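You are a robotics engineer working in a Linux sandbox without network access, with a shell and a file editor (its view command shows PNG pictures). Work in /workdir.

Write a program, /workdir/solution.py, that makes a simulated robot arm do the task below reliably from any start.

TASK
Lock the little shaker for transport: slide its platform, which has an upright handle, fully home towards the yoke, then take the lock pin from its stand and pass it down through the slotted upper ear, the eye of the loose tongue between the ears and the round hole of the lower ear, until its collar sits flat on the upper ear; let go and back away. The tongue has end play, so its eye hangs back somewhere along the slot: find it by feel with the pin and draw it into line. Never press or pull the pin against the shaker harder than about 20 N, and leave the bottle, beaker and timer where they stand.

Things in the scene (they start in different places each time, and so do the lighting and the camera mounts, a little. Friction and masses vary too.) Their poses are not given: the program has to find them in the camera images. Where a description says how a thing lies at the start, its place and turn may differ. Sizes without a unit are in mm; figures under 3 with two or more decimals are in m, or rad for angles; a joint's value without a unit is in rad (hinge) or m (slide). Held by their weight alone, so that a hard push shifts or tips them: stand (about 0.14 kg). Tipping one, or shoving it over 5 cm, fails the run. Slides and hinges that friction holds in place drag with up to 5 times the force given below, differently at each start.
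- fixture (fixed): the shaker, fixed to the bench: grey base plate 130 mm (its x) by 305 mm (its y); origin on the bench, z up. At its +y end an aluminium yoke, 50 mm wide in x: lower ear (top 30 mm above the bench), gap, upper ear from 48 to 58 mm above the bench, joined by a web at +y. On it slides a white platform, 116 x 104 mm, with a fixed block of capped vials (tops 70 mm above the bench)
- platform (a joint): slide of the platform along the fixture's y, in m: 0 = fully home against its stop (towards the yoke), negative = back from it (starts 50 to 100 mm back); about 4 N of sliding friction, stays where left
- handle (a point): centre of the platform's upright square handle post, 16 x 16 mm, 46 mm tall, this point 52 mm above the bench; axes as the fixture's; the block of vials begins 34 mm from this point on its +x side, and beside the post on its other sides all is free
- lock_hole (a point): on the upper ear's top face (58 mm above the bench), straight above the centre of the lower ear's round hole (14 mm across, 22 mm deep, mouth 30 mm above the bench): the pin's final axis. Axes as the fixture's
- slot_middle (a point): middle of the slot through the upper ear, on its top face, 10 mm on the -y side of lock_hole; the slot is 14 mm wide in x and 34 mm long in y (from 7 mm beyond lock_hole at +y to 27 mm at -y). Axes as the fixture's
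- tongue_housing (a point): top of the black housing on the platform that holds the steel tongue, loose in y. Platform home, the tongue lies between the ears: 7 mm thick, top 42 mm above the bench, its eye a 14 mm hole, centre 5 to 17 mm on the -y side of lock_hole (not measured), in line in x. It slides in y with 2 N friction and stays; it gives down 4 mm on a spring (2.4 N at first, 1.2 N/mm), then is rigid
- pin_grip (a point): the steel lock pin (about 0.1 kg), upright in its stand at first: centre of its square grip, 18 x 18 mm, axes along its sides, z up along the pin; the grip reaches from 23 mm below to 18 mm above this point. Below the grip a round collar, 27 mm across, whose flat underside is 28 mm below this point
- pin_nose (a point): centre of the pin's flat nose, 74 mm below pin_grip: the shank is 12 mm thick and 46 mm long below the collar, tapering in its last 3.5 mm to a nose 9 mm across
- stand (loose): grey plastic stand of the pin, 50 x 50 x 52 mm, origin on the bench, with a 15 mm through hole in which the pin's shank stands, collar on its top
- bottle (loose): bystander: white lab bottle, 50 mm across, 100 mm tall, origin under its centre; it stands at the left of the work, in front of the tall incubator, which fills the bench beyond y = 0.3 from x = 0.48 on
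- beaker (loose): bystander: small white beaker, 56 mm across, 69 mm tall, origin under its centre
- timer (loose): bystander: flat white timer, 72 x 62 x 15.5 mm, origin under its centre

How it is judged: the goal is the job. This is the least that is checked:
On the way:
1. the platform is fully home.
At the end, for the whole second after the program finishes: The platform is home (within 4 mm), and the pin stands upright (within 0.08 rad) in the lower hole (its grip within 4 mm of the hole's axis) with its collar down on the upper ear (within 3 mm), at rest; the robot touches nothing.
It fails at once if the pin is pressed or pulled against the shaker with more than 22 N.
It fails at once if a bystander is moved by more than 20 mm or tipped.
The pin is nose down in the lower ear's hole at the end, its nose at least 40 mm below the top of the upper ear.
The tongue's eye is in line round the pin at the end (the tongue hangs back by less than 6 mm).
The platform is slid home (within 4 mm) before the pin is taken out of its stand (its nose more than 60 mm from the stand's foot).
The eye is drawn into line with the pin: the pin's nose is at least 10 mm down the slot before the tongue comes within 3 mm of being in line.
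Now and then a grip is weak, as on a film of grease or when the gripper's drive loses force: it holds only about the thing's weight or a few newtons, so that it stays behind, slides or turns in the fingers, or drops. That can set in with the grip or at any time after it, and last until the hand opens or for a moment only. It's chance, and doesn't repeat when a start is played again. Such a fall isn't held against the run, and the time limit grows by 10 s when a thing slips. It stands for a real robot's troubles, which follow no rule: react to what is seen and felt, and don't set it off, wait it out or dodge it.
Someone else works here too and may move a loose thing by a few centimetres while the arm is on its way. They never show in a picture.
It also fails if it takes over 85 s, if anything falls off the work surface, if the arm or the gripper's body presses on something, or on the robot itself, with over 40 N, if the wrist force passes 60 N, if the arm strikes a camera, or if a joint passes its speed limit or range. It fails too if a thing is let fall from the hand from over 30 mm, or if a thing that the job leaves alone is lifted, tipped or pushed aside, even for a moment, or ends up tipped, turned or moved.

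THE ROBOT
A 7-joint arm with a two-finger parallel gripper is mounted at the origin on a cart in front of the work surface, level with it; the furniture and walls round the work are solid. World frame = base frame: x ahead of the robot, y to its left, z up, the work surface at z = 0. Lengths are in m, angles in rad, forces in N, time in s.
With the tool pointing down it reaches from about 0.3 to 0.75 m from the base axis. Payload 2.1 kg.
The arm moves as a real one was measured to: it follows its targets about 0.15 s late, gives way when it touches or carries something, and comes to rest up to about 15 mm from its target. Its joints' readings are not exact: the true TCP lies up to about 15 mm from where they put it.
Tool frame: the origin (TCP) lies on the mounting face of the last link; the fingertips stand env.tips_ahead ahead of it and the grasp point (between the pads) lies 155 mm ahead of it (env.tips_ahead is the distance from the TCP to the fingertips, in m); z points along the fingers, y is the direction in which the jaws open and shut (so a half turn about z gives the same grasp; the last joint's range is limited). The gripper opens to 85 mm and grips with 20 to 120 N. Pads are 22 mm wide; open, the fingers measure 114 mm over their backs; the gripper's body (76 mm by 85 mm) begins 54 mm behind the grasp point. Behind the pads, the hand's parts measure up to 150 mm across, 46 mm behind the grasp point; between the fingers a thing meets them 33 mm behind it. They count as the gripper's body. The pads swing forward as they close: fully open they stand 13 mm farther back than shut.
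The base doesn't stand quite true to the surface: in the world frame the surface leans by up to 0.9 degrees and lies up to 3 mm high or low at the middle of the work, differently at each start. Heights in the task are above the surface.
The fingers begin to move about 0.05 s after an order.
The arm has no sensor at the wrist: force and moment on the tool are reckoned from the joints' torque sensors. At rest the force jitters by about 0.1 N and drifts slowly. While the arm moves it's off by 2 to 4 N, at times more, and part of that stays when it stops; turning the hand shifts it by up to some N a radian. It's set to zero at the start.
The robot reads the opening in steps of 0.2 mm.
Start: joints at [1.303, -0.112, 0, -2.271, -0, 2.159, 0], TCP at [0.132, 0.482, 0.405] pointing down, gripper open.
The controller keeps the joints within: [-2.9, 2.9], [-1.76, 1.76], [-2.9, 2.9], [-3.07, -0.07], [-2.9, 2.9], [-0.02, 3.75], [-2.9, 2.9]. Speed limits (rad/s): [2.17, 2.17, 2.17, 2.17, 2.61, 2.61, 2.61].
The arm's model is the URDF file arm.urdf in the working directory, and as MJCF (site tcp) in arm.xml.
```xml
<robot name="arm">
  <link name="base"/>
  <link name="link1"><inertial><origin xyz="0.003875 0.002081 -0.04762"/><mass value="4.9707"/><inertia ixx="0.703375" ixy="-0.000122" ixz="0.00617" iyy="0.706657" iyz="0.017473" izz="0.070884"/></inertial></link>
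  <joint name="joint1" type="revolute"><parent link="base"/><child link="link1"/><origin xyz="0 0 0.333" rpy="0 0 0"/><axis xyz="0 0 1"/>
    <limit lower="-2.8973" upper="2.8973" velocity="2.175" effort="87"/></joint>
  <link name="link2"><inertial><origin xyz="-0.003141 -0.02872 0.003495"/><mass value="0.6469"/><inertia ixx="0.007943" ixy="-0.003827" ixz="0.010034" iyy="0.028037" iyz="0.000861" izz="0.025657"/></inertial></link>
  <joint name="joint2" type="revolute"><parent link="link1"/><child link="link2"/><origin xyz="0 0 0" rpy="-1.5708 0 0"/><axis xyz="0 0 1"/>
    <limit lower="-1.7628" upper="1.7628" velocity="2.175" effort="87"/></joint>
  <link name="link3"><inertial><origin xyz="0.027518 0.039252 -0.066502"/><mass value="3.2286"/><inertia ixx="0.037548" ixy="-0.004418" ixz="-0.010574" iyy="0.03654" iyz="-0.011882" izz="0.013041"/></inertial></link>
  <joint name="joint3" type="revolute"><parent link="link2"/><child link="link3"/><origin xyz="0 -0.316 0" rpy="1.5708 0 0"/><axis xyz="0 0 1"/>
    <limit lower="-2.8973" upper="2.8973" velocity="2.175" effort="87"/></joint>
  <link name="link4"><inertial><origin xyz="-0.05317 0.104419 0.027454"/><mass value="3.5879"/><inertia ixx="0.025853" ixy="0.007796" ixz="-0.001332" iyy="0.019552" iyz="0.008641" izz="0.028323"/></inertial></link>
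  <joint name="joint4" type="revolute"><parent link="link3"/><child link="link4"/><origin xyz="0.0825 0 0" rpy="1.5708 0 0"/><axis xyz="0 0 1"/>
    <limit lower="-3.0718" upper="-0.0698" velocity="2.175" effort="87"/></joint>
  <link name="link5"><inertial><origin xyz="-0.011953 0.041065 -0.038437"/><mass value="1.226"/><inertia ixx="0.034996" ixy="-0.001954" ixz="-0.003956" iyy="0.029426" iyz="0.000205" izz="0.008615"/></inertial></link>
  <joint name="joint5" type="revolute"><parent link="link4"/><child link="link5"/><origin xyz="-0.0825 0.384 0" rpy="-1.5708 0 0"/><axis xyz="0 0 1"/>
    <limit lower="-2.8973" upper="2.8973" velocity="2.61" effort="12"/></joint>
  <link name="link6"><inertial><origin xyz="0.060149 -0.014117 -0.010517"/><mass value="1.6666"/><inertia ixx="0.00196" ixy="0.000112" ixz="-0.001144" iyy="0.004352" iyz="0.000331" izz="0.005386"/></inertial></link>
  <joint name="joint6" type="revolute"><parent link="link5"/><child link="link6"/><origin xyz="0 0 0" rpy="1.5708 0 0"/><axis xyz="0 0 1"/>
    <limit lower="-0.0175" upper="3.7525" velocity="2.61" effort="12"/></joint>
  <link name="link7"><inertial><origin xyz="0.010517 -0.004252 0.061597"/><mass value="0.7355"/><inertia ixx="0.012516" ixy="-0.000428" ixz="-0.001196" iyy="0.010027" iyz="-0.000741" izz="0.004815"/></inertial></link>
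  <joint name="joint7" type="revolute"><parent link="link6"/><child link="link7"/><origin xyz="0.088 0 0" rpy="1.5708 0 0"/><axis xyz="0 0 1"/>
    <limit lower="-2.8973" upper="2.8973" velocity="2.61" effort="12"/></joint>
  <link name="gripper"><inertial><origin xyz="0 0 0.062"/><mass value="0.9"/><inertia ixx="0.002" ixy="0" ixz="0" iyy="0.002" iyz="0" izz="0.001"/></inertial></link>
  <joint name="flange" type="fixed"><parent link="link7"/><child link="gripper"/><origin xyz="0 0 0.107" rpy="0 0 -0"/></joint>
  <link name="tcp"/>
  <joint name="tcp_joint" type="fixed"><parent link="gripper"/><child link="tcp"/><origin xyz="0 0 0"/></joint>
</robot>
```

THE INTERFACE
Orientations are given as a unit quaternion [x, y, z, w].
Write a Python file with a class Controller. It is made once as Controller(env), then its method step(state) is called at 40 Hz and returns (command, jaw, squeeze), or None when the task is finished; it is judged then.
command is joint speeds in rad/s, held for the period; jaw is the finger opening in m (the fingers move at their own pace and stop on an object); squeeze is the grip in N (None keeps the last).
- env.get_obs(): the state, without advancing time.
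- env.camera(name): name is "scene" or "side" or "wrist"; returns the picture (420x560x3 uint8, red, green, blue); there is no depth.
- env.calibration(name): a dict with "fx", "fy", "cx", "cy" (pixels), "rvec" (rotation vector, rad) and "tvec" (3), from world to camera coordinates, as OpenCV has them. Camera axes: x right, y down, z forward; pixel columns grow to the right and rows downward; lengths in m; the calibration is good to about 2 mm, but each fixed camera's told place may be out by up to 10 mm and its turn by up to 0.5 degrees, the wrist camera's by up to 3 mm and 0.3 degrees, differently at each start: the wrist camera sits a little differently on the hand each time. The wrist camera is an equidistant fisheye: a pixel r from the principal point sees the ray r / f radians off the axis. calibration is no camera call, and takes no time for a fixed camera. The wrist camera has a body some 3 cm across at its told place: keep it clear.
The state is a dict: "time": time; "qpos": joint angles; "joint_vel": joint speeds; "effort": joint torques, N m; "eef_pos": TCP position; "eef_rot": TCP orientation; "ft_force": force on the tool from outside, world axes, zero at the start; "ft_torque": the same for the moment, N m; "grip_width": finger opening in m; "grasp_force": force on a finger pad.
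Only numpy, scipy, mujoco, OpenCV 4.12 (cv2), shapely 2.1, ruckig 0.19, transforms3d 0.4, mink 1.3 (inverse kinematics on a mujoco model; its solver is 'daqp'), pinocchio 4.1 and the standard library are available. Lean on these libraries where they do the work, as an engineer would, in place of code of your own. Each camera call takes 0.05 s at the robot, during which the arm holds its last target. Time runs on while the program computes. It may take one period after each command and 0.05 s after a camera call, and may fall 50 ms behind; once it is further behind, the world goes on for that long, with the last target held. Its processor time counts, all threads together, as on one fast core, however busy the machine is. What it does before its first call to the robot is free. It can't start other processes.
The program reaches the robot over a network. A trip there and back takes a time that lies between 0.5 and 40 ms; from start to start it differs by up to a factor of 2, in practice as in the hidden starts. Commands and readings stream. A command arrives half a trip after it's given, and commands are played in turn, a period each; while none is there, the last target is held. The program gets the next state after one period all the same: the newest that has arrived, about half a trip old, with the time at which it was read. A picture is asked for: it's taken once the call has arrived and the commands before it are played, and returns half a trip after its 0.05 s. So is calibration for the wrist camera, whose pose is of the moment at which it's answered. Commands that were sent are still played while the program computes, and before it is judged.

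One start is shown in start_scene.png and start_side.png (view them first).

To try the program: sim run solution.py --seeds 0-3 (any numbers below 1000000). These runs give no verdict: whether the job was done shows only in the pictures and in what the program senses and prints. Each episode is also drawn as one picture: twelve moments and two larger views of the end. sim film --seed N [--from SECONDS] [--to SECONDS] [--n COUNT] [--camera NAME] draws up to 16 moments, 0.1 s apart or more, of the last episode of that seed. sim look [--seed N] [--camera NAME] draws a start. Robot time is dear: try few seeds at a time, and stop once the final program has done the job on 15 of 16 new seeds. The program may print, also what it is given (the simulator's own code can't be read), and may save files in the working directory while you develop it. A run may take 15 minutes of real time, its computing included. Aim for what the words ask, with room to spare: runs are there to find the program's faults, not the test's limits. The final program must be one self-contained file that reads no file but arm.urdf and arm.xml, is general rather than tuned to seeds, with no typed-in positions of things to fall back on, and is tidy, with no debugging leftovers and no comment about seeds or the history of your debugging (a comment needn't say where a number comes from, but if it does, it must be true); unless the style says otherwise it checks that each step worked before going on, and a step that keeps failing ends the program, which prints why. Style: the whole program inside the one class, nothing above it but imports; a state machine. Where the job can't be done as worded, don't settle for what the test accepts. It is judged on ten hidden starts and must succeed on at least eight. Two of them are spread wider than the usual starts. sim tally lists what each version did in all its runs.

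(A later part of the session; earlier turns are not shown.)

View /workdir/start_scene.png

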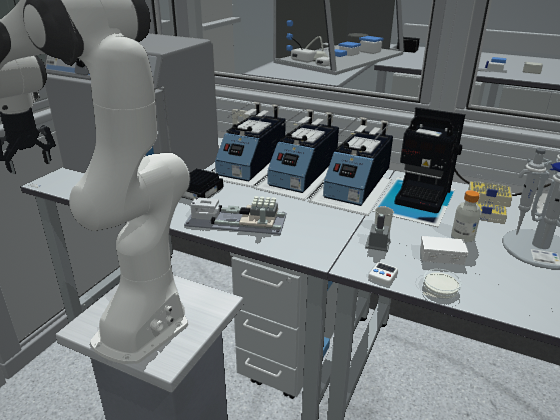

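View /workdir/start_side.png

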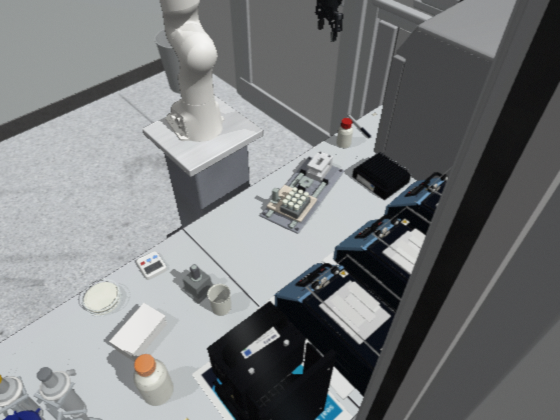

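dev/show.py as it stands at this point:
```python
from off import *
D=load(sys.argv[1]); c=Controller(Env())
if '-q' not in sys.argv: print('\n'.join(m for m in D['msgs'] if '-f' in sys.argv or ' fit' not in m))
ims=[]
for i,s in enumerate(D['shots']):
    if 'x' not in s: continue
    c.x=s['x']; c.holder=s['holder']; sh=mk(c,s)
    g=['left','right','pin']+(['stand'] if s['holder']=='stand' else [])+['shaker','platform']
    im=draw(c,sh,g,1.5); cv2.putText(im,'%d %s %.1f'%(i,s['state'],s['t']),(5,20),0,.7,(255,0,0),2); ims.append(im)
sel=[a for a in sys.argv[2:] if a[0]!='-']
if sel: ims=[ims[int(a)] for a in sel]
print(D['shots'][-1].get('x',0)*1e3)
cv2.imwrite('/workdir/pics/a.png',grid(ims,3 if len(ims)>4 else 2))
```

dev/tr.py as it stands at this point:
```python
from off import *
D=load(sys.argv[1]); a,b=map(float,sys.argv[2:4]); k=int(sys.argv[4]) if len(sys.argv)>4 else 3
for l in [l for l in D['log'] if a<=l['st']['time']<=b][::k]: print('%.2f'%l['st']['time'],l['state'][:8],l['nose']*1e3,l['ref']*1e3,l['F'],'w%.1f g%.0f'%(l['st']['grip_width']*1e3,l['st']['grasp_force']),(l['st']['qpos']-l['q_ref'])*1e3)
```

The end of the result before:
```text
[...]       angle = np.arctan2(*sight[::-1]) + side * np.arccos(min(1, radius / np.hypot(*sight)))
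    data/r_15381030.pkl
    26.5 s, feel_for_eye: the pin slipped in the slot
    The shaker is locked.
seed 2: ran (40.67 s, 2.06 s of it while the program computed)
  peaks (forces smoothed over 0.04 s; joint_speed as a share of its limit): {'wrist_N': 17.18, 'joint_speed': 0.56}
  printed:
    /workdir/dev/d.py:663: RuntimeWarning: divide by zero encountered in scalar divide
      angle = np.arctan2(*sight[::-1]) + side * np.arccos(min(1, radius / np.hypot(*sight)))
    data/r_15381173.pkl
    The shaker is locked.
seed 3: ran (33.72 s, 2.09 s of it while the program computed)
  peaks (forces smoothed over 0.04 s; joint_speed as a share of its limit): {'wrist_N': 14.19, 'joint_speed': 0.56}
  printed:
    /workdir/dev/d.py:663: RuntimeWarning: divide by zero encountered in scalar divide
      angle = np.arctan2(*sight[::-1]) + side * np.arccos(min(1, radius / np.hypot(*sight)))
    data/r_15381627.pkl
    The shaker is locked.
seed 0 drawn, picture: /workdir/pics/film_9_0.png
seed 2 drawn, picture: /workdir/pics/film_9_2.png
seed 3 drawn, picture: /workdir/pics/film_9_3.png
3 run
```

```bash
cd /workdir; python dev/show.py 1173 2>/dev/null; python dev/show.py 1627 2>/dev/null; python dev/show.py 1030 -f 2>/dev/null| grep -v "left"; python dev/tr.py 1030 23 31 4
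```

View /workdir/pics/a.png

```text
0.3 >> ('find_shaker',)
2.5 >> ('grip_handle',)
7.4 >> ('slide_home',)
10.1   stop nose [ -45.4 -118.7   64.6] F [ -2.4 -15.9   1. ]
11.9 >> ('find_stand',)
13.7 >> ('reach_pin',)
17.4 >> ('lift_pin',)
19.3 >> ('carry_pin',)
22.3 >> ('aim_pin',)
24.6 >> ('feel_for_eye',)
26.7   stop nose [  0.5 -10.7  36.5] F [-1.9 -1.6  7.3]
27.1 >> ('next_touch',)
28.7 >> ('feel_for_eye',)
29.9   stop nose [  0.2 -14.4  36.8] F [-3.4 -0.   7.3]
30.3 >> ('next_touch',)
31.9 >> ('feel_for_eye',)
33.0   stop nose [ 0.7 -6.8 31.9] F [-0.4  1.8  1.4]
33.4 >> ('draw_eye',)
35.0   stop nose [ 0.3 -0.2 31.7] F [-0.9 -3.5  0.1]
35.1 >> ('seat_pin',)
37.0   stop nose [ 0.7 -0.2 11.6] F [-1.2  2.4  7.1]
37.4 >> ('check_lock',)
39.2 >> ('done',)
[   4.     2.8    5.6   -5.5   16.1   -6.2   26.6   -1.5   -1.3   -1.2    1.4   -0.    -3.9    0.6    9.6   -5.   537.3   98.1 -240.6    0.5  602.8 -273.6  -31.2    0.7   -0.2   -0.9    0.4   -0.1
  -18.6]
0.3 >> ('find_shaker',)
2.5 >> ('grip_handle',)
7.2 >> ('slide_home',)
9.3   stop nose [ -45.3 -119.3   64.8] F [ -0.  -12.3  -2.5]
11.2 >> ('find_stand',)
12.7 >> ('reach_pin',)
16.5 >> ('lift_pin',)
18.4 >> ('carry_pin',)
21.4 >> ('aim_pin',)
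23.6 >> ('feel_for_eye',)
25.7   stop nose [  0.5 -10.6  31.8] F [-0.3  0.5  0.5]
26.1 >> ('draw_eye',)
28.0   stop nose [ 1.  -0.2 31.5] F [-1.2 -4.  -0.5]
28.2 >> ('seat_pin',)
30.1   stop nose [ 2.3 -0.2  9.8] F [1.2 2.9 5.8]
30.5 >> ('check_lock',)
32.2 >> ('done',)
[   2.7   -4.8   -0.1  -12.1   17.3   -8.1   24.4   -1.3    0.6    1.     2.     1.2   -0.6   -0.7    0.4  -17.7  529.5   -4.5   46.3    0.4  515.7 -371.3 -660.8   -0.    -1.     1.1    0.3    0.1
   71. ]
0.2 >> ('find_shaker',)
2.5   fit 1 ('shaker',) 6 0.55 [ 527.5   53.4 -267.5    0.     0.     0.     0.     0.     0.     0.     0.     0.     0. ]
2.5   fit 1 ('shaker',) 6 0.55 [ 527.8   57.  -263.2    0.     0.     0.     0.     0.     0.     0.     0.     0.     0. ]
2.5   fit 1 ('shaker',) 6 0.56 [ 527.5   49.9 -272.1    0.     0.     0.     0.     0.     0.     0.     0.     0.     0. ]
2.5   fit 1 ('shaker', 'platform') 2 0.64 [ 527.1   50.3 -274.3  -68.8    0.     0.     0.     0.     0.     0.     0.     0.     0. ]
2.5   fit 1 ('shaker', 'platform') 6 0.64 [ 527.1   50.3 -274.3  -68.8    0.     0.     0.     0.     0.     0.     0.     0.     0. ]
2.5 >> ('grip_handle',)
4.8   fit 2 ('shaker', 'platform') 2 0.12 [ 536.3   50.1 -277.4  -68.9    0.     0.     0.     0.     0.     0.     0.     0.     0. ]
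4.8   fit 2 ('shaker', 'platform') 6 0.55 [ 525.5   60.1 -296.8  -69.2    0.     0.     0.     0.     0.     0.     0.     0.     0. ]
7.2 >> ('slide_home',)
9.5   stop nose [ -45.8 -119.    65.1] F [ -5.6 -18.8   2.1]
11.4   fit 3 ('shaker', 'platform') 2 0.57 [ 525.3   62.2 -294.4    0.3    0.     0.     0.     0.     0.     0.     0.     0.     0. ]
11.4   fit 3 ('shaker', 'platform') 6 0.57 [ 525.3   62.3 -294.4    0.3    0.     0.     0.     0.     0.     0.     0.     0.     0. ]
11.4 >> ('find_stand',)
13.1   fit 4 ('shaker', 'platform') 2 0.7 [ 524.6   60.9 -291.1    0.8    0.     0.     0.     0.     0.     0.     0.     0.     0. ]
13.1   fit 4 ('shaker', 'platform') 6 0.7 [ 524.7   61.  -291.     0.7    0.     0.     0.     0.     0.     0.     0.     0.     0. ]
13.1   fit 4 ('stand', 'pin') 3 0.65 [ 524.6   60.7 -291.6    0.8  568.3 -334.   -70.     0.2   -0.1    0.     0.2   -0.3 -115.8]
13.1   fit 4 ('stand', 'pin') 3 0.31 [ 524.7   60.6 -291.7    0.8  524.9  -50.1 -300.6    2.4    0.2    0.     0.1   -0.1   27.1]
13.1   fit 4 ('stand', 'pin') 3 0.32 [ 524.5   60.1 -292.9    0.8  516.9  -48.1 -290.6   -1.2   -0.1   -0.     0.     0.1    9.6]
13.1   fit 4 ('stand', 'pin') 3 0.28 [ 524.8   56.8 -299.1    0.8  519.4  -70.2 -305.8    3.3   -0.5   -0.    -0.    -0.1 -152.6]
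13.1   fit 4 ('stand', 'pin') 3 0.29 [ 524.6   62.5 -288.1    0.8  527.6  -40.4 -283.3    2.3   -0.2   -0.    -0.1   -0.1   33.7]
13.1 >> ('reach_pin',)
15.0   fit 5 ('stand', 'pin') 3 0.64 [ 524.2   60.7 -291.6    0.8  568.  -333.9  -63.2    0.2    0.2    0.    -0.1   -0.3 -123. ]
15.0   fit 5 ('stand', 'pin') 3 0.26 [ 524.3   61.  -291.1    0.8  577.1 -334.2  -61.4   -0.4    0.3    0.     0.4    0.1  169.4]
16.8   fit 6 ('stand', 'pin') 3 0.62 [ 524.1   60.8 -291.5    0.8  568.3 -333.9  -63.9    0.3    0.2   -0.     0.1   -0.3 -145.8]
16.8   fit 6 ('stand', 'pin') 3 0.26 [ 524.2   61.  -291.2    0.8  577.3 -334.3  -60.7   -1.1    0.4   -0.     0.3    0.2  207.2]
16.8 >> ('lift_pin',)
18.8   fit 7 ('pin',) 1.5 0.55 [ 524.1   60.8 -291.5    0.8  568.3 -333.9  -63.8    0.3    0.    -3.8    0.4   -1.1   -0.6]
18.8   fit 7 ('pin',) 4 0.57 [ 524.1   60.8 -291.5    0.8  568.3 -333.9  -63.8    0.3   -0.1   -3.7    1.6   -3.3   -0.5]
18.8 >> ('carry_pin',)
21.9 >> ('aim_pin',)
22.1   fit 8 ('shaker', 'platform') 2 0.67 [ 524.    60.7 -291.2    0.7  568.5 -334.   -63.7    0.3    0.    -3.8    0.5   -0.6   -0.6]
22.1   fit 8 ('shaker', 'platform') 6 0.67 [ 524.    60.7 -291.2    0.7  568.5 -334.   -63.7    0.3    0.    -3.8    0.5   -0.6   -0.6]
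22.1   fit 8 ('pin',) 1.5 0.26 [ 524.    60.7 -291.3    0.7  568.5 -334.   -63.7    0.3    0.    -3.8   -0.2    0.8   -0.7]
22.1   fit 8 ('pin',) 4 0.6 [ 524.    60.7 -291.2    0.7  568.5 -334.   -63.7    0.2   -0.3   -8.8    0.5    1.6   -0.3]
23.4   fit 9 ('shaker', 'platform') 2 0.66 [ 524.2   60.5 -291.7    0.7  568.7 -334.   -63.9    0.2   -0.3   -8.8    0.5    1.8   -0.3]
23.4   fit 9 ('shaker', 'platform') 6 0.66 [ 524.2   60.5 -291.7    0.7  568.7 -334.   -63.9    0.2   -0.3   -8.8    0.5    1.8   -0.3]
23.4   fit 9 ('pin',) 1.5 0.58 [ 524.2   60.5 -291.6    0.7  568.7 -334.   -63.9    0.    -0.3   -8.6    1.3    0.3    0.1]
23.4   fit 9 ('pin',) 4 0.58 [ 524.2   60.5 -291.6    0.7  568.7 -334.   -63.9   -0.    -0.4   -8.4    1.6   -0.8    0.1]
24.0 >> ('feel_for_eye',)
26.1   stop nose [  0.3 -11.1  32. ] F [ 0.1 -0.1  2.5]
26.5   fit 10 ('pin',) 1.5 0.45 [ 524.2   60.5 -291.6    0.7  568.7 -334.   -63.9   -0.1   -0.4   -8.4    2.1   -1.3    0.4]
26.5   fit 10 ('pin',) 4 0.46 [ 524.2   60.5 -291.6    0.7  568.7 -334.   -63.9   -0.2   -0.5   -8.1    2.6   -8.5    0.5]
26.5   fit 10 ('pin',) 4 0.31 [ 524.2   60.5 -291.5    0.7  568.7 -334.   -63.8    1.3   -0.4   -6.5    5.8 -143.6    0.7]
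26.5   fit 10 ('pin',) 4 0.31 [ 524.1   60.5 -291.6    0.7  568.7 -334.   -63.8    1.5   -0.3   -7.     5.4 -133.8    0.3]
26.5   fit 10 ('pin',) 4 0.27 [ 524.2   60.5 -291.6    0.7  568.7 -334.   -63.9   -0.1   -0.5   -3.     2.1    6.2    0.3]
26.5   fit 10 ('pin',) 4 0.22 [ 524.3   60.5 -291.8    0.7  568.7 -334.   -64.    -0.2   -0.8   -3.    -2.8  108.7    0.4]
26.5   fit 10 ('pin',) 4 0.2 [ 524.2   60.5 -291.7    0.7  568.7 -334.   -64.     0.1   -0.6    1.1   -1.2  273.1    0.4]
26.5   fit 10 ('pin',) 4 0.25 [ 524.2   60.5 -291.6    0.7  568.7 -334.   -63.9   -2.4   -0.4   -1.4    2.9 -238.2    0.8]
26.5   fit 10 ('pin',) 4 0.36 [ 524.3   60.5 -291.7    0.7  568.7 -334.   -64.     0.6   -0.6   -7.8   -1.4  -68.7   -0.1]
26.5   fit 10 ('pin',) 4 0.46 [ 524.2   60.5 -291.6    0.7  568.7 -334.   -63.9   -0.2   -0.5   -8.1    2.6   -8.5    0.5]
26.5   fit 10 ('pin',) 4 0.43 [ 524.2   60.5 -291.6    0.7  568.7 -334.   -63.9   -0.1   -0.4   -8.4    2.4   -0.8    0.3]
26.5   fit 10 ('pin',) 4 0.19 [ 524.2   60.5 -291.6    0.7  568.7 -334.   -63.9   -0.4    0.   -10.3    2.   225.6   -0.2]
26.5   fit 10 ('pin',) 4 0.31 [ 524.2   60.5 -291.6    0.7  568.7 -334.   -63.9   -1.4   -0.1  -18.3    2.1 -289.5    0.1]
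26.5   fit 10 ('pin',) 4 0.28 [ 524.2   60.5 -291.6    0.7  568.7 -334.   -63.9   -1.5   -0.2  -11.2    1.4 -136.1   -0.1]
26.5   fit 10 ('pin',) 4 0.45 [ 524.2   60.5 -291.6    0.7  568.7 -334.   -63.9   -0.    -0.4   -8.5    2.1   -5.8    0.4]
26.5   fit 10 ('pin',) 4 0.23 [ 524.2   60.5 -291.6    0.7  568.7 -334.   -63.9   -0.5   -0.   -10.1    2.4  146.8   -0.2]
26.5   fit 10 ('pin',) 4 0.15 [ 524.2   60.5 -291.6    0.7  568.7 -334.   -63.9   -1.4   -0.1   -9.9    1.7  287.6   -0.1]
26.5   fit 10 ('pin',) 4 0.31 [ 524.2   60.5 -291.6    0.7  568.7 -334.   -63.8   -1.2   -0.   -21.3    2.4 -329.9    0.3]
26.5   fit 10 ('pin',) 4 0.22 [ 524.2   60.5 -291.6    0.7  568.7 -334.   -63.9    0.2   -0.2  -24.3    2.2 -174.1   -0. ]
26.5   fit 10 ('pin',) 4 0.16 [ 524.2   60.5 -291.6    0.7  568.7 -334.   -63.9    0.7   -0.2  -24.2    2.1  -40.1    0.4]
26.5   fit 10 ('pin',) 4 0.12 [ 524.2   60.5 -291.7    0.7  568.7 -334.   -63.9   -0.7   -0.4  -21.2    1.1  135.4    0.3]
26.5   fit 10 ('pin',) 4 0.12 [ 524.2   60.5 -291.6    0.7  568.7 -334.   -63.9    1.3   -0.3  -21.9    1.9  285.6    0.4]
26.5   fit 10 ('pin',) 4 0.2 [ 524.2   60.5 -291.6    0.7  568.7 -334.   -63.9   -0.6   -0.4  -32.5    1.7 -297.     0.2]
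26.5   fit 10 ('pin',) 4 0.18 [ 524.2   60.5 -291.6    0.7  568.7 -334.   -63.9    1.8   -0.3  -34.4    1.  -214.4    0.1]
26.5   fit 10 ('pin',) 4 0.12 [ 524.2   60.5 -291.7    0.7  568.7 -334.   -63.9    1.1   -0.6  -31.7    0.7  -77.7    0.6]
26.5   fit 10 ('pin',) 4 0.09 [ 524.2   60.5 -291.7    0.7  568.7 -334.   -63.9   -0.2   -0.4  -29.9    0.8   99.2    0.1]
26.5   fit 10 ('pin',) 4 0.08 [ 524.2   60.5 -291.6    0.7  568.7 -334.   -63.9   -1.1   -0.4  -32.1    1.8  295.4    0.3]
26.5 >> ('renew_grip', 'the pin slipped in the slot')
28.3   fit 11 ('pin',) 1.5 0.41 [ 524.1   60.6 -291.6    0.7  568.7 -333.9  -63.8   -0.1   -0.5   -4.1    1.1   -4.5    0.2]
28.3   fit 11 ('pin',) 4 0.45 [ 524.2   60.5 -291.6    0.7  568.7 -334.   -63.9    0.4   -0.4   -5.1    0.6   -7.1    0.3]
28.3   fit 11 ('pin',) 4 0.28 [ 524.2   60.5 -291.6    0.7  568.7 -334.   -63.8    1.5   -0.1   -2.7    3.6 -153.4   -0. ]
28.3   fit 11 ('pin',) 4 0.27 [ 524.2   60.5 -291.6    0.7  568.7 -334.   -63.8    0.7   -0.1   -1.1    2.8 -151.6   -0.3]
28.3   fit 11 ('pin',) 4 0.14 [ 524.2   60.5 -291.6    0.7  568.7 -334.   -63.9    0.6   -0.2    1.3   -0.5   20.9   -0. ]
28.3   fit 11 ('pin',) 4 0.17 [ 524.2   60.5 -291.7    0.7  568.7 -334.   -63.9    2.6   -0.1    2.6   -1.1  174.1   -0.3]
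28.3   fit 11 ('pin',) 4 0.15 [ 524.2   60.5 -291.6    0.7  568.7 -334.   -63.9    1.4   -0.1    3.3    1.2  333.     0.1]
28.3   fit 11 ('pin',) 4 0.29 [ 524.2   60.5 -291.6    0.7  568.7 -334.   -63.8   -2.1   -0.1    2.1    2.3 -242.8    0.8]
28.3   fit 11 ('pin',) 4 0.34 [ 524.2   60.5 -291.6    0.7  568.7 -334.   -63.9    1.9   -0.1   -5.3    0.7  -87.1   -0.2]
28.3   fit 11 ('pin',) 4 0.45 [ 524.2   60.5 -291.6    0.7  568.7 -334.   -63.9    0.4   -0.4   -5.1    0.6   -7.1    0.3]
28.3   fit 11 ('pin',) 4 0.3 [ 524.2   60.5 -291.6    0.7  568.7 -334.   -63.9    0.7   -0.    -5.5    0.5   15.4   -0.2]
28.3   fit 11 ('pin',) 4 0.16 [ 524.2   60.5 -291.6    0.7  568.7 -334.   -63.8    2.6    0.4  -10.9    2.7  329.9   -0.5]
28.3   fit 11 ('pin',) 4 0.25 [ 524.2   60.5 -291.7    0.7  568.7 -334.   -63.9   -2.2   -0.1  -11.    -0.3 -265.3    0. ]
28.3   fit 11 ('pin',) 4 0.27 [ 524.2   60.5 -291.6    0.7  568.7 -334.   -63.9    1.4   -0.1  -13.2    0.3 -137.4   -0.3]
28.3   fit 11 ('pin',) 4 0.44 [ 524.2   60.5 -291.6    0.7  568.7 -334.   -63.9    0.6   -0.3   -5.5    0.3   -5.1    0.2]
28.3   fit 11 ('pin',) 4 0.21 [ 524.2   60.5 -291.6    0.7  568.7 -334.   -63.9   -0.5    0.1   -6.8    0.7  118.7   -0.2]
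28.3   fit 11 ('pin',) 4 0.16 [ 524.2   60.5 -291.6    0.7  568.7 -334.   -63.8   -1.1    0.2   -6.4    2.7  291.7   -0. ]
28.3   fit 11 ('pin',) 4 0.3 [ 524.2   60.5 -291.6    0.7  568.7 -334.   -63.9   -1.2    0.   -17.1    0.3 -331.5    0.2]
28.3   fit 11 ('pin',) 4 0.21 [ 524.2   60.5 -291.6    0.7  568.7 -334.   -63.9    0.7   -0.1  -20.5   -0.2 -182.    -0.4]
28.3   fit 11 ('pin',) 4 0.18 [ 524.2   60.5 -291.7    0.7  568.7 -334.   -63.9    1.2   -0.1  -20.2   -1.2  -65.1    0.2]
28.3   fit 11 ('pin',) 4 0.08 [ 524.2   60.5 -291.6    0.7  568.7 -334.   -63.9    0.8   -0.1  -19.2    0.2  139.6    0.1]
28.3   fit 11 ('pin',) 4 0.11 [ 524.2   60.5 -291.6    0.7  568.7 -334.   -63.9    1.8   -0.   -18.5   -0.2  283.     0.4]
28.3   fit 11 ('pin',) 4 0.23 [ 524.2   60.5 -291.6    0.7  568.7 -334.   -63.9   -2.6    0.1  -23.3   -0.3 -322.4    0.1]
28.3   fit 11 ('pin',) 4 0.21 [ 524.2   60.5 -291.6    0.7  568.7 -334.   -63.9    2.4    0.   -29.4    0.7 -213.1    0.1]
28.3   fit 11 ('pin',) 4 0.12 [ 524.2   60.5 -291.7    0.7  568.7 -334.   -63.9    1.6   -0.2  -27.4   -0.4  -83.6    0.2]
28.3   fit 11 ('pin',) 4 0.08 [ 524.2   60.5 -291.6    0.7  568.7 -334.   -63.9    0.7   -0.   -26.5   -0.4   99.     0. ]
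28.3   fit 11 ('pin',) 4 0.08 [ 524.2   60.5 -291.6    0.7  568.7 -334.   -63.9    0.1   -0.1  -29.2   -0.   302.7    0.3]
28.3 >> ('draw_eye',)
30.9   stop nose [ 0.2 -0.2 31.5] F [ 0.8 -2.8 -1.9]
31.1 >> ('seat_pin',)
32.1   stop nose [ 0.3 -0.2 19.3] F [-1.3  1.4  7.5]
32.5   fit 12 ('pin',) 1.5 0.2 [ 524.1   60.6 -291.6    0.7  568.7 -333.9  -63.9   -0.2   -0.6   -4.1    0.8   -4.7    0.3]
32.5   fit 12 ('pin',) 4 0.49 [ 524.1   60.6 -291.6    0.7  568.7 -334.   -63.9   -0.1   -0.6  -10.3   -0.8  -19.4    0.4]
32.5   fit 12 ('pin',) 4 0.11 [ 524.1   60.5 -291.6    0.7  568.7 -333.9  -63.8   -1.8   -0.5    2.3    1.8 -281.     0.4]
32.5   fit 12 ('pin',) 4 0.2 [ 524.1   60.5 -291.6    0.7  568.7 -334.   -63.9   -0.9   -0.2    0.7    0.1 -118.1   -0.9]
32.5   fit 12 ('pin',) 4 0.2 [ 524.1   60.6 -291.6    0.7  568.7 -333.9  -63.9    0.1   -0.6    2.5   -0.1  -12.1    0.2]
32.5   fit 12 ('pin',) 4 0.18 [ 524.1   60.6 -291.6    0.7  568.7 -334.   -63.9    0.5   -0.8    2.    -0.2  164.2    0.4]
32.5   fit 12 ('pin',) 4 0.17 [ 524.1   60.5 -291.6    0.7  568.7 -333.9  -63.8    0.2   -0.5    2.8    1.4  313.6    0.1]
32.5   fit 12 ('pin',) 4 0.35 [ 524.1   60.5 -291.5    0.7  568.7 -334.   -63.8    1.5   -0.5   -9.5    2.7 -130.7    0.6]
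32.5   fit 12 ('pin',) 4 0.34 [ 524.1   60.5 -291.5    0.7  568.7 -333.9  -63.8    1.2   -0.6   -9.5    2.  -117.6    0.5]
32.5   fit 12 ('pin',) 4 0.49 [ 524.1   60.6 -291.6    0.7  568.7 -334.   -63.9   -0.1   -0.6  -10.3   -0.8  -19.4    0.4]
32.5   fit 12 ('pin',) 4 0.26 [ 524.1   60.6 -291.6    0.7  568.7 -333.9  -63.9    0.1   -0.8   -5.6   -1.5   87.6    0.5]
32.5   fit 12 ('pin',) 4 0.18 [ 524.1   60.6 -291.6    0.7  568.7 -333.9  -63.9    0.9   -0.8   -1.8   -1.   262.     0.5]
32.5   fit 12 ('pin',) 4 0.15 [ 524.1   60.5 -291.6    0.7  568.7 -333.9  -63.8   -0.5   -0.5  -11.5    1.5 -273.6    0.1]
32.5   fit 12 ('pin',) 4 0.47 [ 524.2   60.5 -291.6    0.7  568.7 -334.   -63.9    0.1   -0.6  -10.5   -1.6  -22.8    0.1]
32.5   fit 12 ('pin',) 4 0.49 [ 524.1   60.6 -291.6    0.7  568.7 -334.   -63.9    0.2   -0.6  -10.8   -1.   -16.4    0.3]
32.5   fit 12 ('pin',) 4 0.49 [ 524.1   60.6 -291.6    0.7  568.7 -333.9  -63.9    0.3   -0.5  -11.    -0.7  -13.2    0.4]
32.5   fit 12 ('pin',) 4 0.15 [ 524.1   60.6 -291.5    0.7  568.7 -333.9  -63.8    0.5   -0.3  -13.9    1.1  217.6    0.3]
32.5   fit 12 ('pin',) 4 0.28 [ 524.1   60.5 -291.5    0.7  568.7 -333.9  -63.8   -1.6   -0.2  -19.6    2.3 -290.5    0.3]
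32.5   fit 12 ('pin',) 4 0.3 [ 524.1   60.5 -291.5    0.7  568.7 -333.9  -63.8   -2.5   -0.3  -14.3    1.7 -211.9    0.8]
32.5   fit 12 ('pin',) 4 0.38 [ 524.1   60.6 -291.6    0.7  568.7 -333.9  -63.9    0.4   -0.4  -12.8   -0.1  -42.9    0.5]
32.5   fit 12 ('pin',) 4 0.31 [ 524.1   60.6 -291.6    0.7  568.7 -333.9  -63.9   -0.1   -0.6  -11.9   -2.1   38.4    0.7]
32.5   fit 12 ('pin',) 4 0.19 [ 524.1   60.6 -291.6    0.7  568.7 -333.9  -63.9   -0.5   -0.2  -12.8   -1.1  227.6    0.6]
32.5   fit 12 ('pin',) 4 0.3 [ 524.1   60.5 -291.5    0.7  568.7 -333.9  -63.8   -2.8   -0.1  -21.1    1.9 -363.5    0.3]
32.5   fit 12 ('pin',) 4 0.28 [ 524.1   60.5 -291.5    0.7  568.7 -333.9  -63.7   -0.4   -0.1  -23.9    3.9 -238.5    0.4]
32.5   fit 12 ('pin',) 4 0.1 [ 524.1   60.6 -291.6    0.7  568.7 -333.9  -63.9    0.2   -0.6  -27.3    1.1    9.7    0.5]
32.5   fit 12 ('pin',) 4 0.07 [ 524.1   60.5 -291.6    0.7  568.7 -333.9  -63.8   -0.8   -0.5  -27.5    1.2  157.5    0.4]
32.5   fit 12 ('pin',) 4 0.08 [ 524.1   60.6 -291.6    0.7  568.7 -333.9  -63.9   -1.9   -0.5  -27.     0.2  236.7    0.4]
32.5 >> ('check_lock',)
34.6   fit 13 ('shaker', 'platform') 2 0.66 [ 524.3   60.7 -291.9    0.7  568.7 -334.   -64.1    0.2   -0.5  -10.8   -0.8  -16.2    0.3]
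34.6   fit 13 ('shaker', 'platform') 6 0.66 [ 524.3   60.7 -291.9    0.7  568.7 -334.   -64.1    0.2   -0.5  -10.8   -0.8  -16.2    0.3]
34.6   fit 13 ('pin',) 3 0.54 [ 524.4   60.7 -292.     0.7  568.7 -334.   -64.2    0.4   -0.1    0.6    1.1   -0.2   52.9]
34.6 >> ('done',)
[   5.     0.    -2.3  -11.    17.7   -6.5   24.1   -2.4   -0.7    0.     3.5    3.5    1.     3.5    5.8    0.2  524.4   60.7 -292.     0.7  568.7 -334.   -64.2    0.4   -0.1    0.6    1.1   -0.2
   52.9]
23.01 aim_pin [  0.1 -10.9  67.8] [ -0.  -11.   66.3] [ 0.5 -1.6 -1. ] w16.8 g74 [-2.7 -2.6  2.4  1.2  1.1 -3.5 -1.6]
23.11 aim_pin [  0.2 -10.8  66.3] [ -0. -11.  66.] [ 0.9 -2.3 -0.9] w16.8 g74 [-2.7 -0.1  2.6  0.6  1.1 -0.4 -1.4]
23.21 aim_pin [  0.1 -10.7  66.2] [  0. -11.  66.] [ 0.7 -2.1 -0.8] w16.8 g74 [-2.6  0.1  2.6  0.6  1.1 -0.2 -1.1]
23.31 aim_pin [  0.1 -10.5  66.2] [  0. -11.  66.] [ 0.5 -2.1 -0.9] w16.8 g74 [-2.2  0.   2.5  0.6  1.1 -0.2 -0.8]
23.57 aim_pin [ -0.1 -10.6  66.4] [ -0.2 -11.   66.1] [ 0.7 -2.  -0.8] w16.8 g74 [-1.6 -0.2  1.7  0.6  1.1 -0.4 -0.7]
23.68 aim_pin [ -0.  -10.7  66.4] [ -0.1 -11.   65.3] [ 0.6 -2.3 -0.8] w16.8 g74 [-1.6 -2.2  1.6  0.4  1.3 -1.8 -1.1]
23.77 aim_pin [ -0.1 -10.8  66.1] [ -0.1 -11.   64. ] [ 0.5 -2.2 -0.8] w16.8 g74 [-1.4 -4.3  1.2  0.2  1.5 -3.5 -1.4]
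23.88 aim_pin [ -0.1 -10.8  64.8] [ -0.  -11.   63.2] [ 0.8 -2.  -1. ] w16.8 g74 [-1.  -3.6  0.9 -0.   1.2 -2.9 -1. ]
23.98 aim_pin [ -0.1 -10.9  63.4] [ -0. -11.  63.] [ 0.5 -1.7 -1.8] w16.8 g74 [-0.6 -0.9  0.6 -0.   0.7 -0.8 -0.3]
24.07 feel_for [ -0.1 -10.9  62.9] [  0. -11.  63.] [ 0.8 -1.7 -2.3] w16.8 g74 [-0.5  0.2  0.6 -0.   0.5  0.1 -0.3]
24.18 feel_for [ -0.1 -10.9  62.9] [  0.  -11.   62.9] [ 0.1 -0.   0.1] w16.8 g74 [-0.5 -0.   0.6  0.1  0.6 -0.2 -0.3]
24.27 feel_for [ -0.1 -10.9  62.9] [  0.  -11.   61.6] [0.3 0.1 0.2] w16.8 g74 [-0.7 -2.5  0.7  0.9  0.5 -3.5 -0.2]
24.38 feel_for [ -0.1 -10.9  62.2] [  0.  -11.   59.8] [ 0.6 -0.1  0.7] w16.8 g74 [-0.8 -4.7  0.7  1.4  0.5 -6.2 -0.2]
24.48 feel_for [ -0.3 -11.   60.2] [  0. -11.  58.] [-0.3 -0.5  0.5] w16.8 g74 [-0.9 -4.8  0.8  0.5  0.4 -5.5 -0.2]
24.57 feel_for [ -0.3 -11.1  58.2] [  0.  -11.   56.2] [-0.5  0.6  0.6] w16.8 g74 [-0.9 -4.5  0.9  0.2  0.4 -5.  -0.1]
24.68 feel_for [ -0.2 -11.   56.4] [  0.  -11.   54.4] [-1.   0.6  1.1] w16.8 g74 [-0.9 -4.4  0.8  0.5  0.3 -5.  -0.1]
24.77 feel_for [ -0.1 -11.   54.7] [  0.  -11.   52.6] [-1.6  0.7  0.9] w16.8 g74 [-0.3 -4.5  0.3  0.8  0.2 -5.2 -0.1]
24.88 feel_for [ -0. -11.  53.] [  0.  -11.   50.8] [-1.4  0.5  0.9] w16.8 g74 [-0.4 -4.5  0.3  0.9  0.2 -5.2 -0. ]
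24.98 feel_for [ -0.  -11.   51.2] [  0. -11.  49.] [-1.1  0.4  0.7] w16.8 g74 [-0.4 -4.4  0.3  0.9  0.2 -5.3  0. ]
25.07 feel_for [  0.  -11.   49.4] [  0.  -11.   47.2] [-0.8  0.3  0.6] w16.8 g74 [-0.4 -4.3  0.3  1.   0.1 -5.3  0. ]
25.18 feel_for [  0.1 -11.   47.6] [  0.  -11.   45.4] [-0.6  0.4  0.2] w16.8 g74 [-0.5 -4.3  0.3  1.1  0.  -5.2  0.1]
25.27 feel_for [  0.1 -11.   45.7] [  0.  -11.   43.6] [-0.7  0.1  0.3] w16.8 g74 [-0.6 -4.2  0.4  1.1 -0.  -5.3  0.1]
25.38 feel_for [  0.1 -11.1  44. ] [  0.  -11.   41.8] [-0.7  0.5  0.4] w16.8 g74 [-0.6 -4.2  0.4  1.2 -0.1 -5.3  0.1]
25.48 feel_for [  0.1 -11.1  42.1] [  0. -11.  40.] [-0.3  0.6  0.6] w16.8 g74 [-0.7 -4.2  0.4  1.1 -0.1 -5.4  0.2]
25.57 feel_for [  0.1 -11.1  40.4] [  0.  -11.   38.2] [-0.5  0.1  1.1] w16.8 g74 [-0.7 -4.3  0.4  1.1 -0.1 -5.3  0.2]
25.68 feel_for [  0.1 -11.1  38.6] [  0.  -11.   36.4] [-0.2  0.2  1.3] w16.8 g74 [-0.7 -4.3  0.4  1.1 -0.2 -5.4  0.2]
25.77 feel_for [  0.3 -11.1  36.9] [  0.  -11.   34.6] [-0.2 -0.2  2.1] w16.8 g74 [-0.8 -4.4  0.4  1.2 -0.3 -5.1  0.3]
25.88 feel_for [  0.4 -11.1  35.1] [  0.  -11.   32.8] [-0.4 -0.3  1.9] w16.8 g74 [-0.8 -4.5  0.4  1.2 -0.3 -5.1  0.3]
25.98 feel_for [  0.4 -11.1  33.4] [  0.  -11.   31.7] [ 0.  -0.5  2.3] w16.8 g74 [-0.9 -3.2  0.4  0.9 -0.4 -3.4  0.3]
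26.07 feel_for [  0.3 -11.1  32. ] [  0.3 -11.1  32. ] [ 0.1 -0.1  2.5] w16.8 g74 [0. 0. 0. 0. 0. 0. 0.]
26.18 feel_for [  0.3 -11.1  31.1] [  0.3 -11.1  32. ] [ 0.4 -0.3  2.1] w16.8 g74 [ 0.   1.8 -0.  -0.3 -0.   2.1  0. ]
26.27 feel_for [  0.4 -11.1  31.2] [  0.3 -11.1  32. ] [-0.1 -0.5  1.7] w16.8 g74 [ 0.   1.7 -0.  -0.3 -0.   2.1  0. ]
26.38 feel_for [  0.3 -11.1  31.1] [  0.3 -11.1  32. ] [-0.  -0.5  1.6] w16.8 g74 [-0.   1.8 -0.  -0.3 -0.   2.   0. ]
26.84 renew_gr [  0.4 -11.2  31.3] [  0.4 -11.2  32.1] [-0.1 -0.7  1.6] w17.3 g45 [-0.   1.8  0.  -0.3 -0.   2.   0. ]
26.94 renew_gr [  0.4 -11.2  31.4] [  0.4 -11.2  32.1] [-0.5 -0.3  2.8] w25.9 g0 [-0.   1.7  0.  -0.2  0.   2.1 -0. ]
27.04 renew_gr [  0.3 -10.8 113.8] [  0.3 -10.8 114.5] [-0.4 -0.2  2.8] w25.9 g0 [-0.1  1.6  0.  -0.2 -0.   2.1  0. ]
27.14 renew_gr [  0.4 -10.7 113.9] [  0.2 -10.8 114.1] [-0.6 -0.2  2.3] w25.9 g0 [-0.1  0.6  0.1  0.  -0.1  1.   0.1]
27.24 renew_gr [  0.6 -10.6 114.6] [  0.2 -10.9 112.7] [-0.4  0.4  3. ] w25.9 g0 [-0.  -3.5  0.2  0.7 -0.2 -2.2  0.4]
27.34 renew_gr [  0.6 -10.6 114.2] [  0.1 -11.  110.7] [-0.2  0.3  2.2] w25.9 g0 [ 0.1 -6.5  0.2  1.5 -0.4 -5.9  0.9]
27.44 renew_gr [  0.5 -10.7 112.9] [  0.  -11.1 109.1] [0.  0.5 2.8] w25.9 g0 [ 0.2 -7.4  0.2  1.4 -0.6 -6.8  1.3]
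27.54 renew_gr [  0.2 -10.9 111. ] [  0.  -11.2 108.4] [-0.2  0.7  2.8] w25.9 g0 [ 0.2 -5.5  0.3  0.4 -0.6 -4.4  1.4]
27.64 renew_gr [  0.  -10.9 109.6] [  0.  -11.2 108.3] [-0.7  0.7  2.3] w25.9 g0 [ 0.2 -2.9  0.3 -0.1 -0.6 -1.8  1.4]
27.74 renew_gr [  0.1 -10.9 109.2] [  0.  -11.2 108.3] [-0.6  0.6  2.3] w25.9 g0 [ 0.1 -2.   0.3 -0.1 -0.6 -0.8  1.3]
27.84 renew_gr [  0.1 -10.9 109.1] [  0.  -11.2 108.3] [-0.1 -0.   0.1] w25.9 g0 [ 0.2 -1.8  0.3 -0.1 -0.6 -0.7  1.2]
27.94 renew_gr [  0. -11. 109.] [  0.  -11.2 108.3] [-0.2 -0.1 -0. ] w18.9 g0 [ 0.1 -1.5  0.3 -0.1 -0.6 -0.7  1.1]
28.04 renew_gr [  0.3 -10.9 109.3] [  0.  -11.2 108.3] [-0.5 -0.4 -1.2] w17.0 g69 [ 0.1 -1.6  0.3  0.7 -0.6 -1.3  1.1]
28.14 renew_gr [  0.1 -10.9 109.2] [  0.  -11.2 108.3] [-0.3 -0.2 -0.4] w17.0 g69 [ 0.2 -1.5  0.3  0.7 -0.6 -1.7  1.1]
28.32 draw_eye [  0.4 -11.4  31.1] [  0.2 -11.7  30.2] [-0.4 -0.2 -0.5] w17.0 g69 [ 0.2 -1.5  0.3  0.6 -0.6 -1.7  1.1]
28.73 draw_eye [  0.4 -11.4  31.1] [  0.2 -11.6  30.4] [-0.2 -0.2 -0.4] w17.0 g69 [ 0.1 -1.5  0.3  0.1 -0.9 -0.7  1.3]
28.82 draw_eye [  0.4 -11.4  31.1] [  0.1 -11.5  30.8] [-0.4 -0.2  1. ] w17.0 g69 [ 0.1 -1.4  0.4 -1.8 -1.8  2.9  1.7]
28.93 draw_eye [  0.4 -11.4  31.1] [  0.  -11.4  31.3] [-0.1 -0.3 -0.2] w17.0 g69 [ 0.1 -1.2  0.4 -3.5 -2.6  6.   1.9]
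29.02 draw_eye [  0.2 -11.4  31.1] [  0.  -11.4  31.5] [-0.1 -0.1 -0.4] w17.0 g69 [ 0.1 -0.5  0.3 -2.9 -2.1  5.3  1.3]
29.12 draw_eye [  0.2 -11.3  31.1] [  0.  -10.9  31.5] [ 0.  -0.3 -0.5] w17.0 g69 [-0.8 -0.3  0.2 -2.3 -1.3  3.7 -0.2]
29.23 draw_eye [  0.1 -11.3  31.1] [ 0.  -9.9 31.5] [-0.1 -0.9 -0.6] w17.0 g69 [-2.4 -1.2  0.2 -3.4 -0.9  3.7 -2. ]
29.32 draw_eye [  0.1 -11.1  31.1] [ 0.  -8.9 31.5] [ 0.3 -1.8 -0.6] w17.0 g69 [-4.  -1.3  0.2 -3.2 -0.9  2.2 -3.1]
29.43 draw_eye [  0.1 -11.   31.2] [ 0.  -7.9 31.5] [ 0.2 -2.1 -0.7] w17.0 g69 [-5.6 -1.3  0.2 -2.8 -0.9  0.6 -4.2]
29.52 draw_eye [  0.2 -10.7  31.1] [ 0.  -6.9 31.5] [ 0.4 -2.8 -0.8] w17.0 g69 [-6.9 -1.3  0.3 -2.7 -0.9 -0.3 -4.9]
29.62 draw_eye [ 0.3 -9.8 31.2] [ 0.  -5.9 31.5] [ 0.1 -3.  -1.2] w17.0 g69 [-7.2 -1.3  0.2 -2.6 -0.9 -0.1 -5. ]
29.73 draw_eye [ 0.3 -8.2 31.2] [ 0.  -4.9 31.5] [ 1.  -2.8 -1.8] w17.0 g69 [-6.1 -1.1  0.2 -2.5 -0.9  0.3 -4.2]
29.82 draw_eye [ 0.3 -6.4 31.2] [ 0.  -3.9 31.5] [ 0.5 -2.2 -1.4] w17.0 g69 [-4.5 -0.6  0.2 -1.9 -0.9  0.7 -3. ]
29.93 draw_eye [ 0.2 -4.7 31.2] [ 0.  -3.1 31.5] [ 0.3 -2.2 -1.7] w17.0 g69 [-3.  -0.   0.3 -1.1 -0.9  0.7 -1.9]
30.02 draw_eye [ 0.3 -3.5 31.1] [ 0.  -2.5 31.5] [ 0.6 -2.2 -1.5] w17.0 g69 [-1.9  0.6  0.3 -0.2 -0.9  0.5 -1. ]
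30.12 draw_eye [ 0.2 -2.8 31.2] [ 0.  -2.1 31.5] [ 1.  -2.4 -2. ] w17.0 g69 [-1.5  0.6  0.3 -0.1 -0.9  0.3 -0.7]
30.23 draw_eye [ 0.2 -2.5 31.3] [ 0.  -1.7 31.5] [ 1.3 -2.2 -2.4] w17.0 g69 [-1.6  0.2  0.3 -0.4 -0.9  0.4 -0.8]
30.32 draw_eye [ 0.2 -2.3 31.3] [ 0.  -1.3 31.5] [ 1.3 -2.4 -2.4] w17.0 g69 [-1.9 -0.2  0.3 -0.8 -0.9  0.6 -1.3]
30.43 draw_eye [ 0.2 -1.9 31.4] [ 0.  -1.  31.5] [ 1.6 -2.3 -2.5] w17.0 g69 [-1.7 -0.4  0.3 -1.  -0.9  0.7 -1. ]
30.52 draw_eye [ 0.2 -1.4 31.3] [ 0.  -0.7 31.5] [ 1.6 -2.4 -2. ] w17.0 g69 [-1.4  0.   0.3 -0.6 -0.9  0.9 -0.6]
30.62 draw_eye [ 0.2 -0.8 31.3] [ 0.  -0.4 31.5] [ 1.5 -2.4 -1.7] w17.0 g69 [-1.   0.5  0.3  0.1 -0.9  0.4 -0.5]
30.73 draw_eye [ 0.2 -0.5 31.4] [ 0.  -0.1 31.5] [ 1.6 -2.2 -2.1] w17.0 g69 [-0.9  0.2  0.3 -0.  -0.9  0.2 -1. ]
30.82 draw_eye [ 0.1 -0.4 31.4] [ 0.   0.2 31.5] [ 1.7 -2.3 -2. ] w17.0 g69 [-1.  -0.1  0.1 -0.4 -0.9  0.3 -1.2]
30.93 draw_eye [ 0.2 -0.2 31.5] [ 0.2 -0.2 31.5] [ 1.5 -2.5 -1.8] w17.0 g69 [0. 0. 0. 0. 0. 0. 0.]
```

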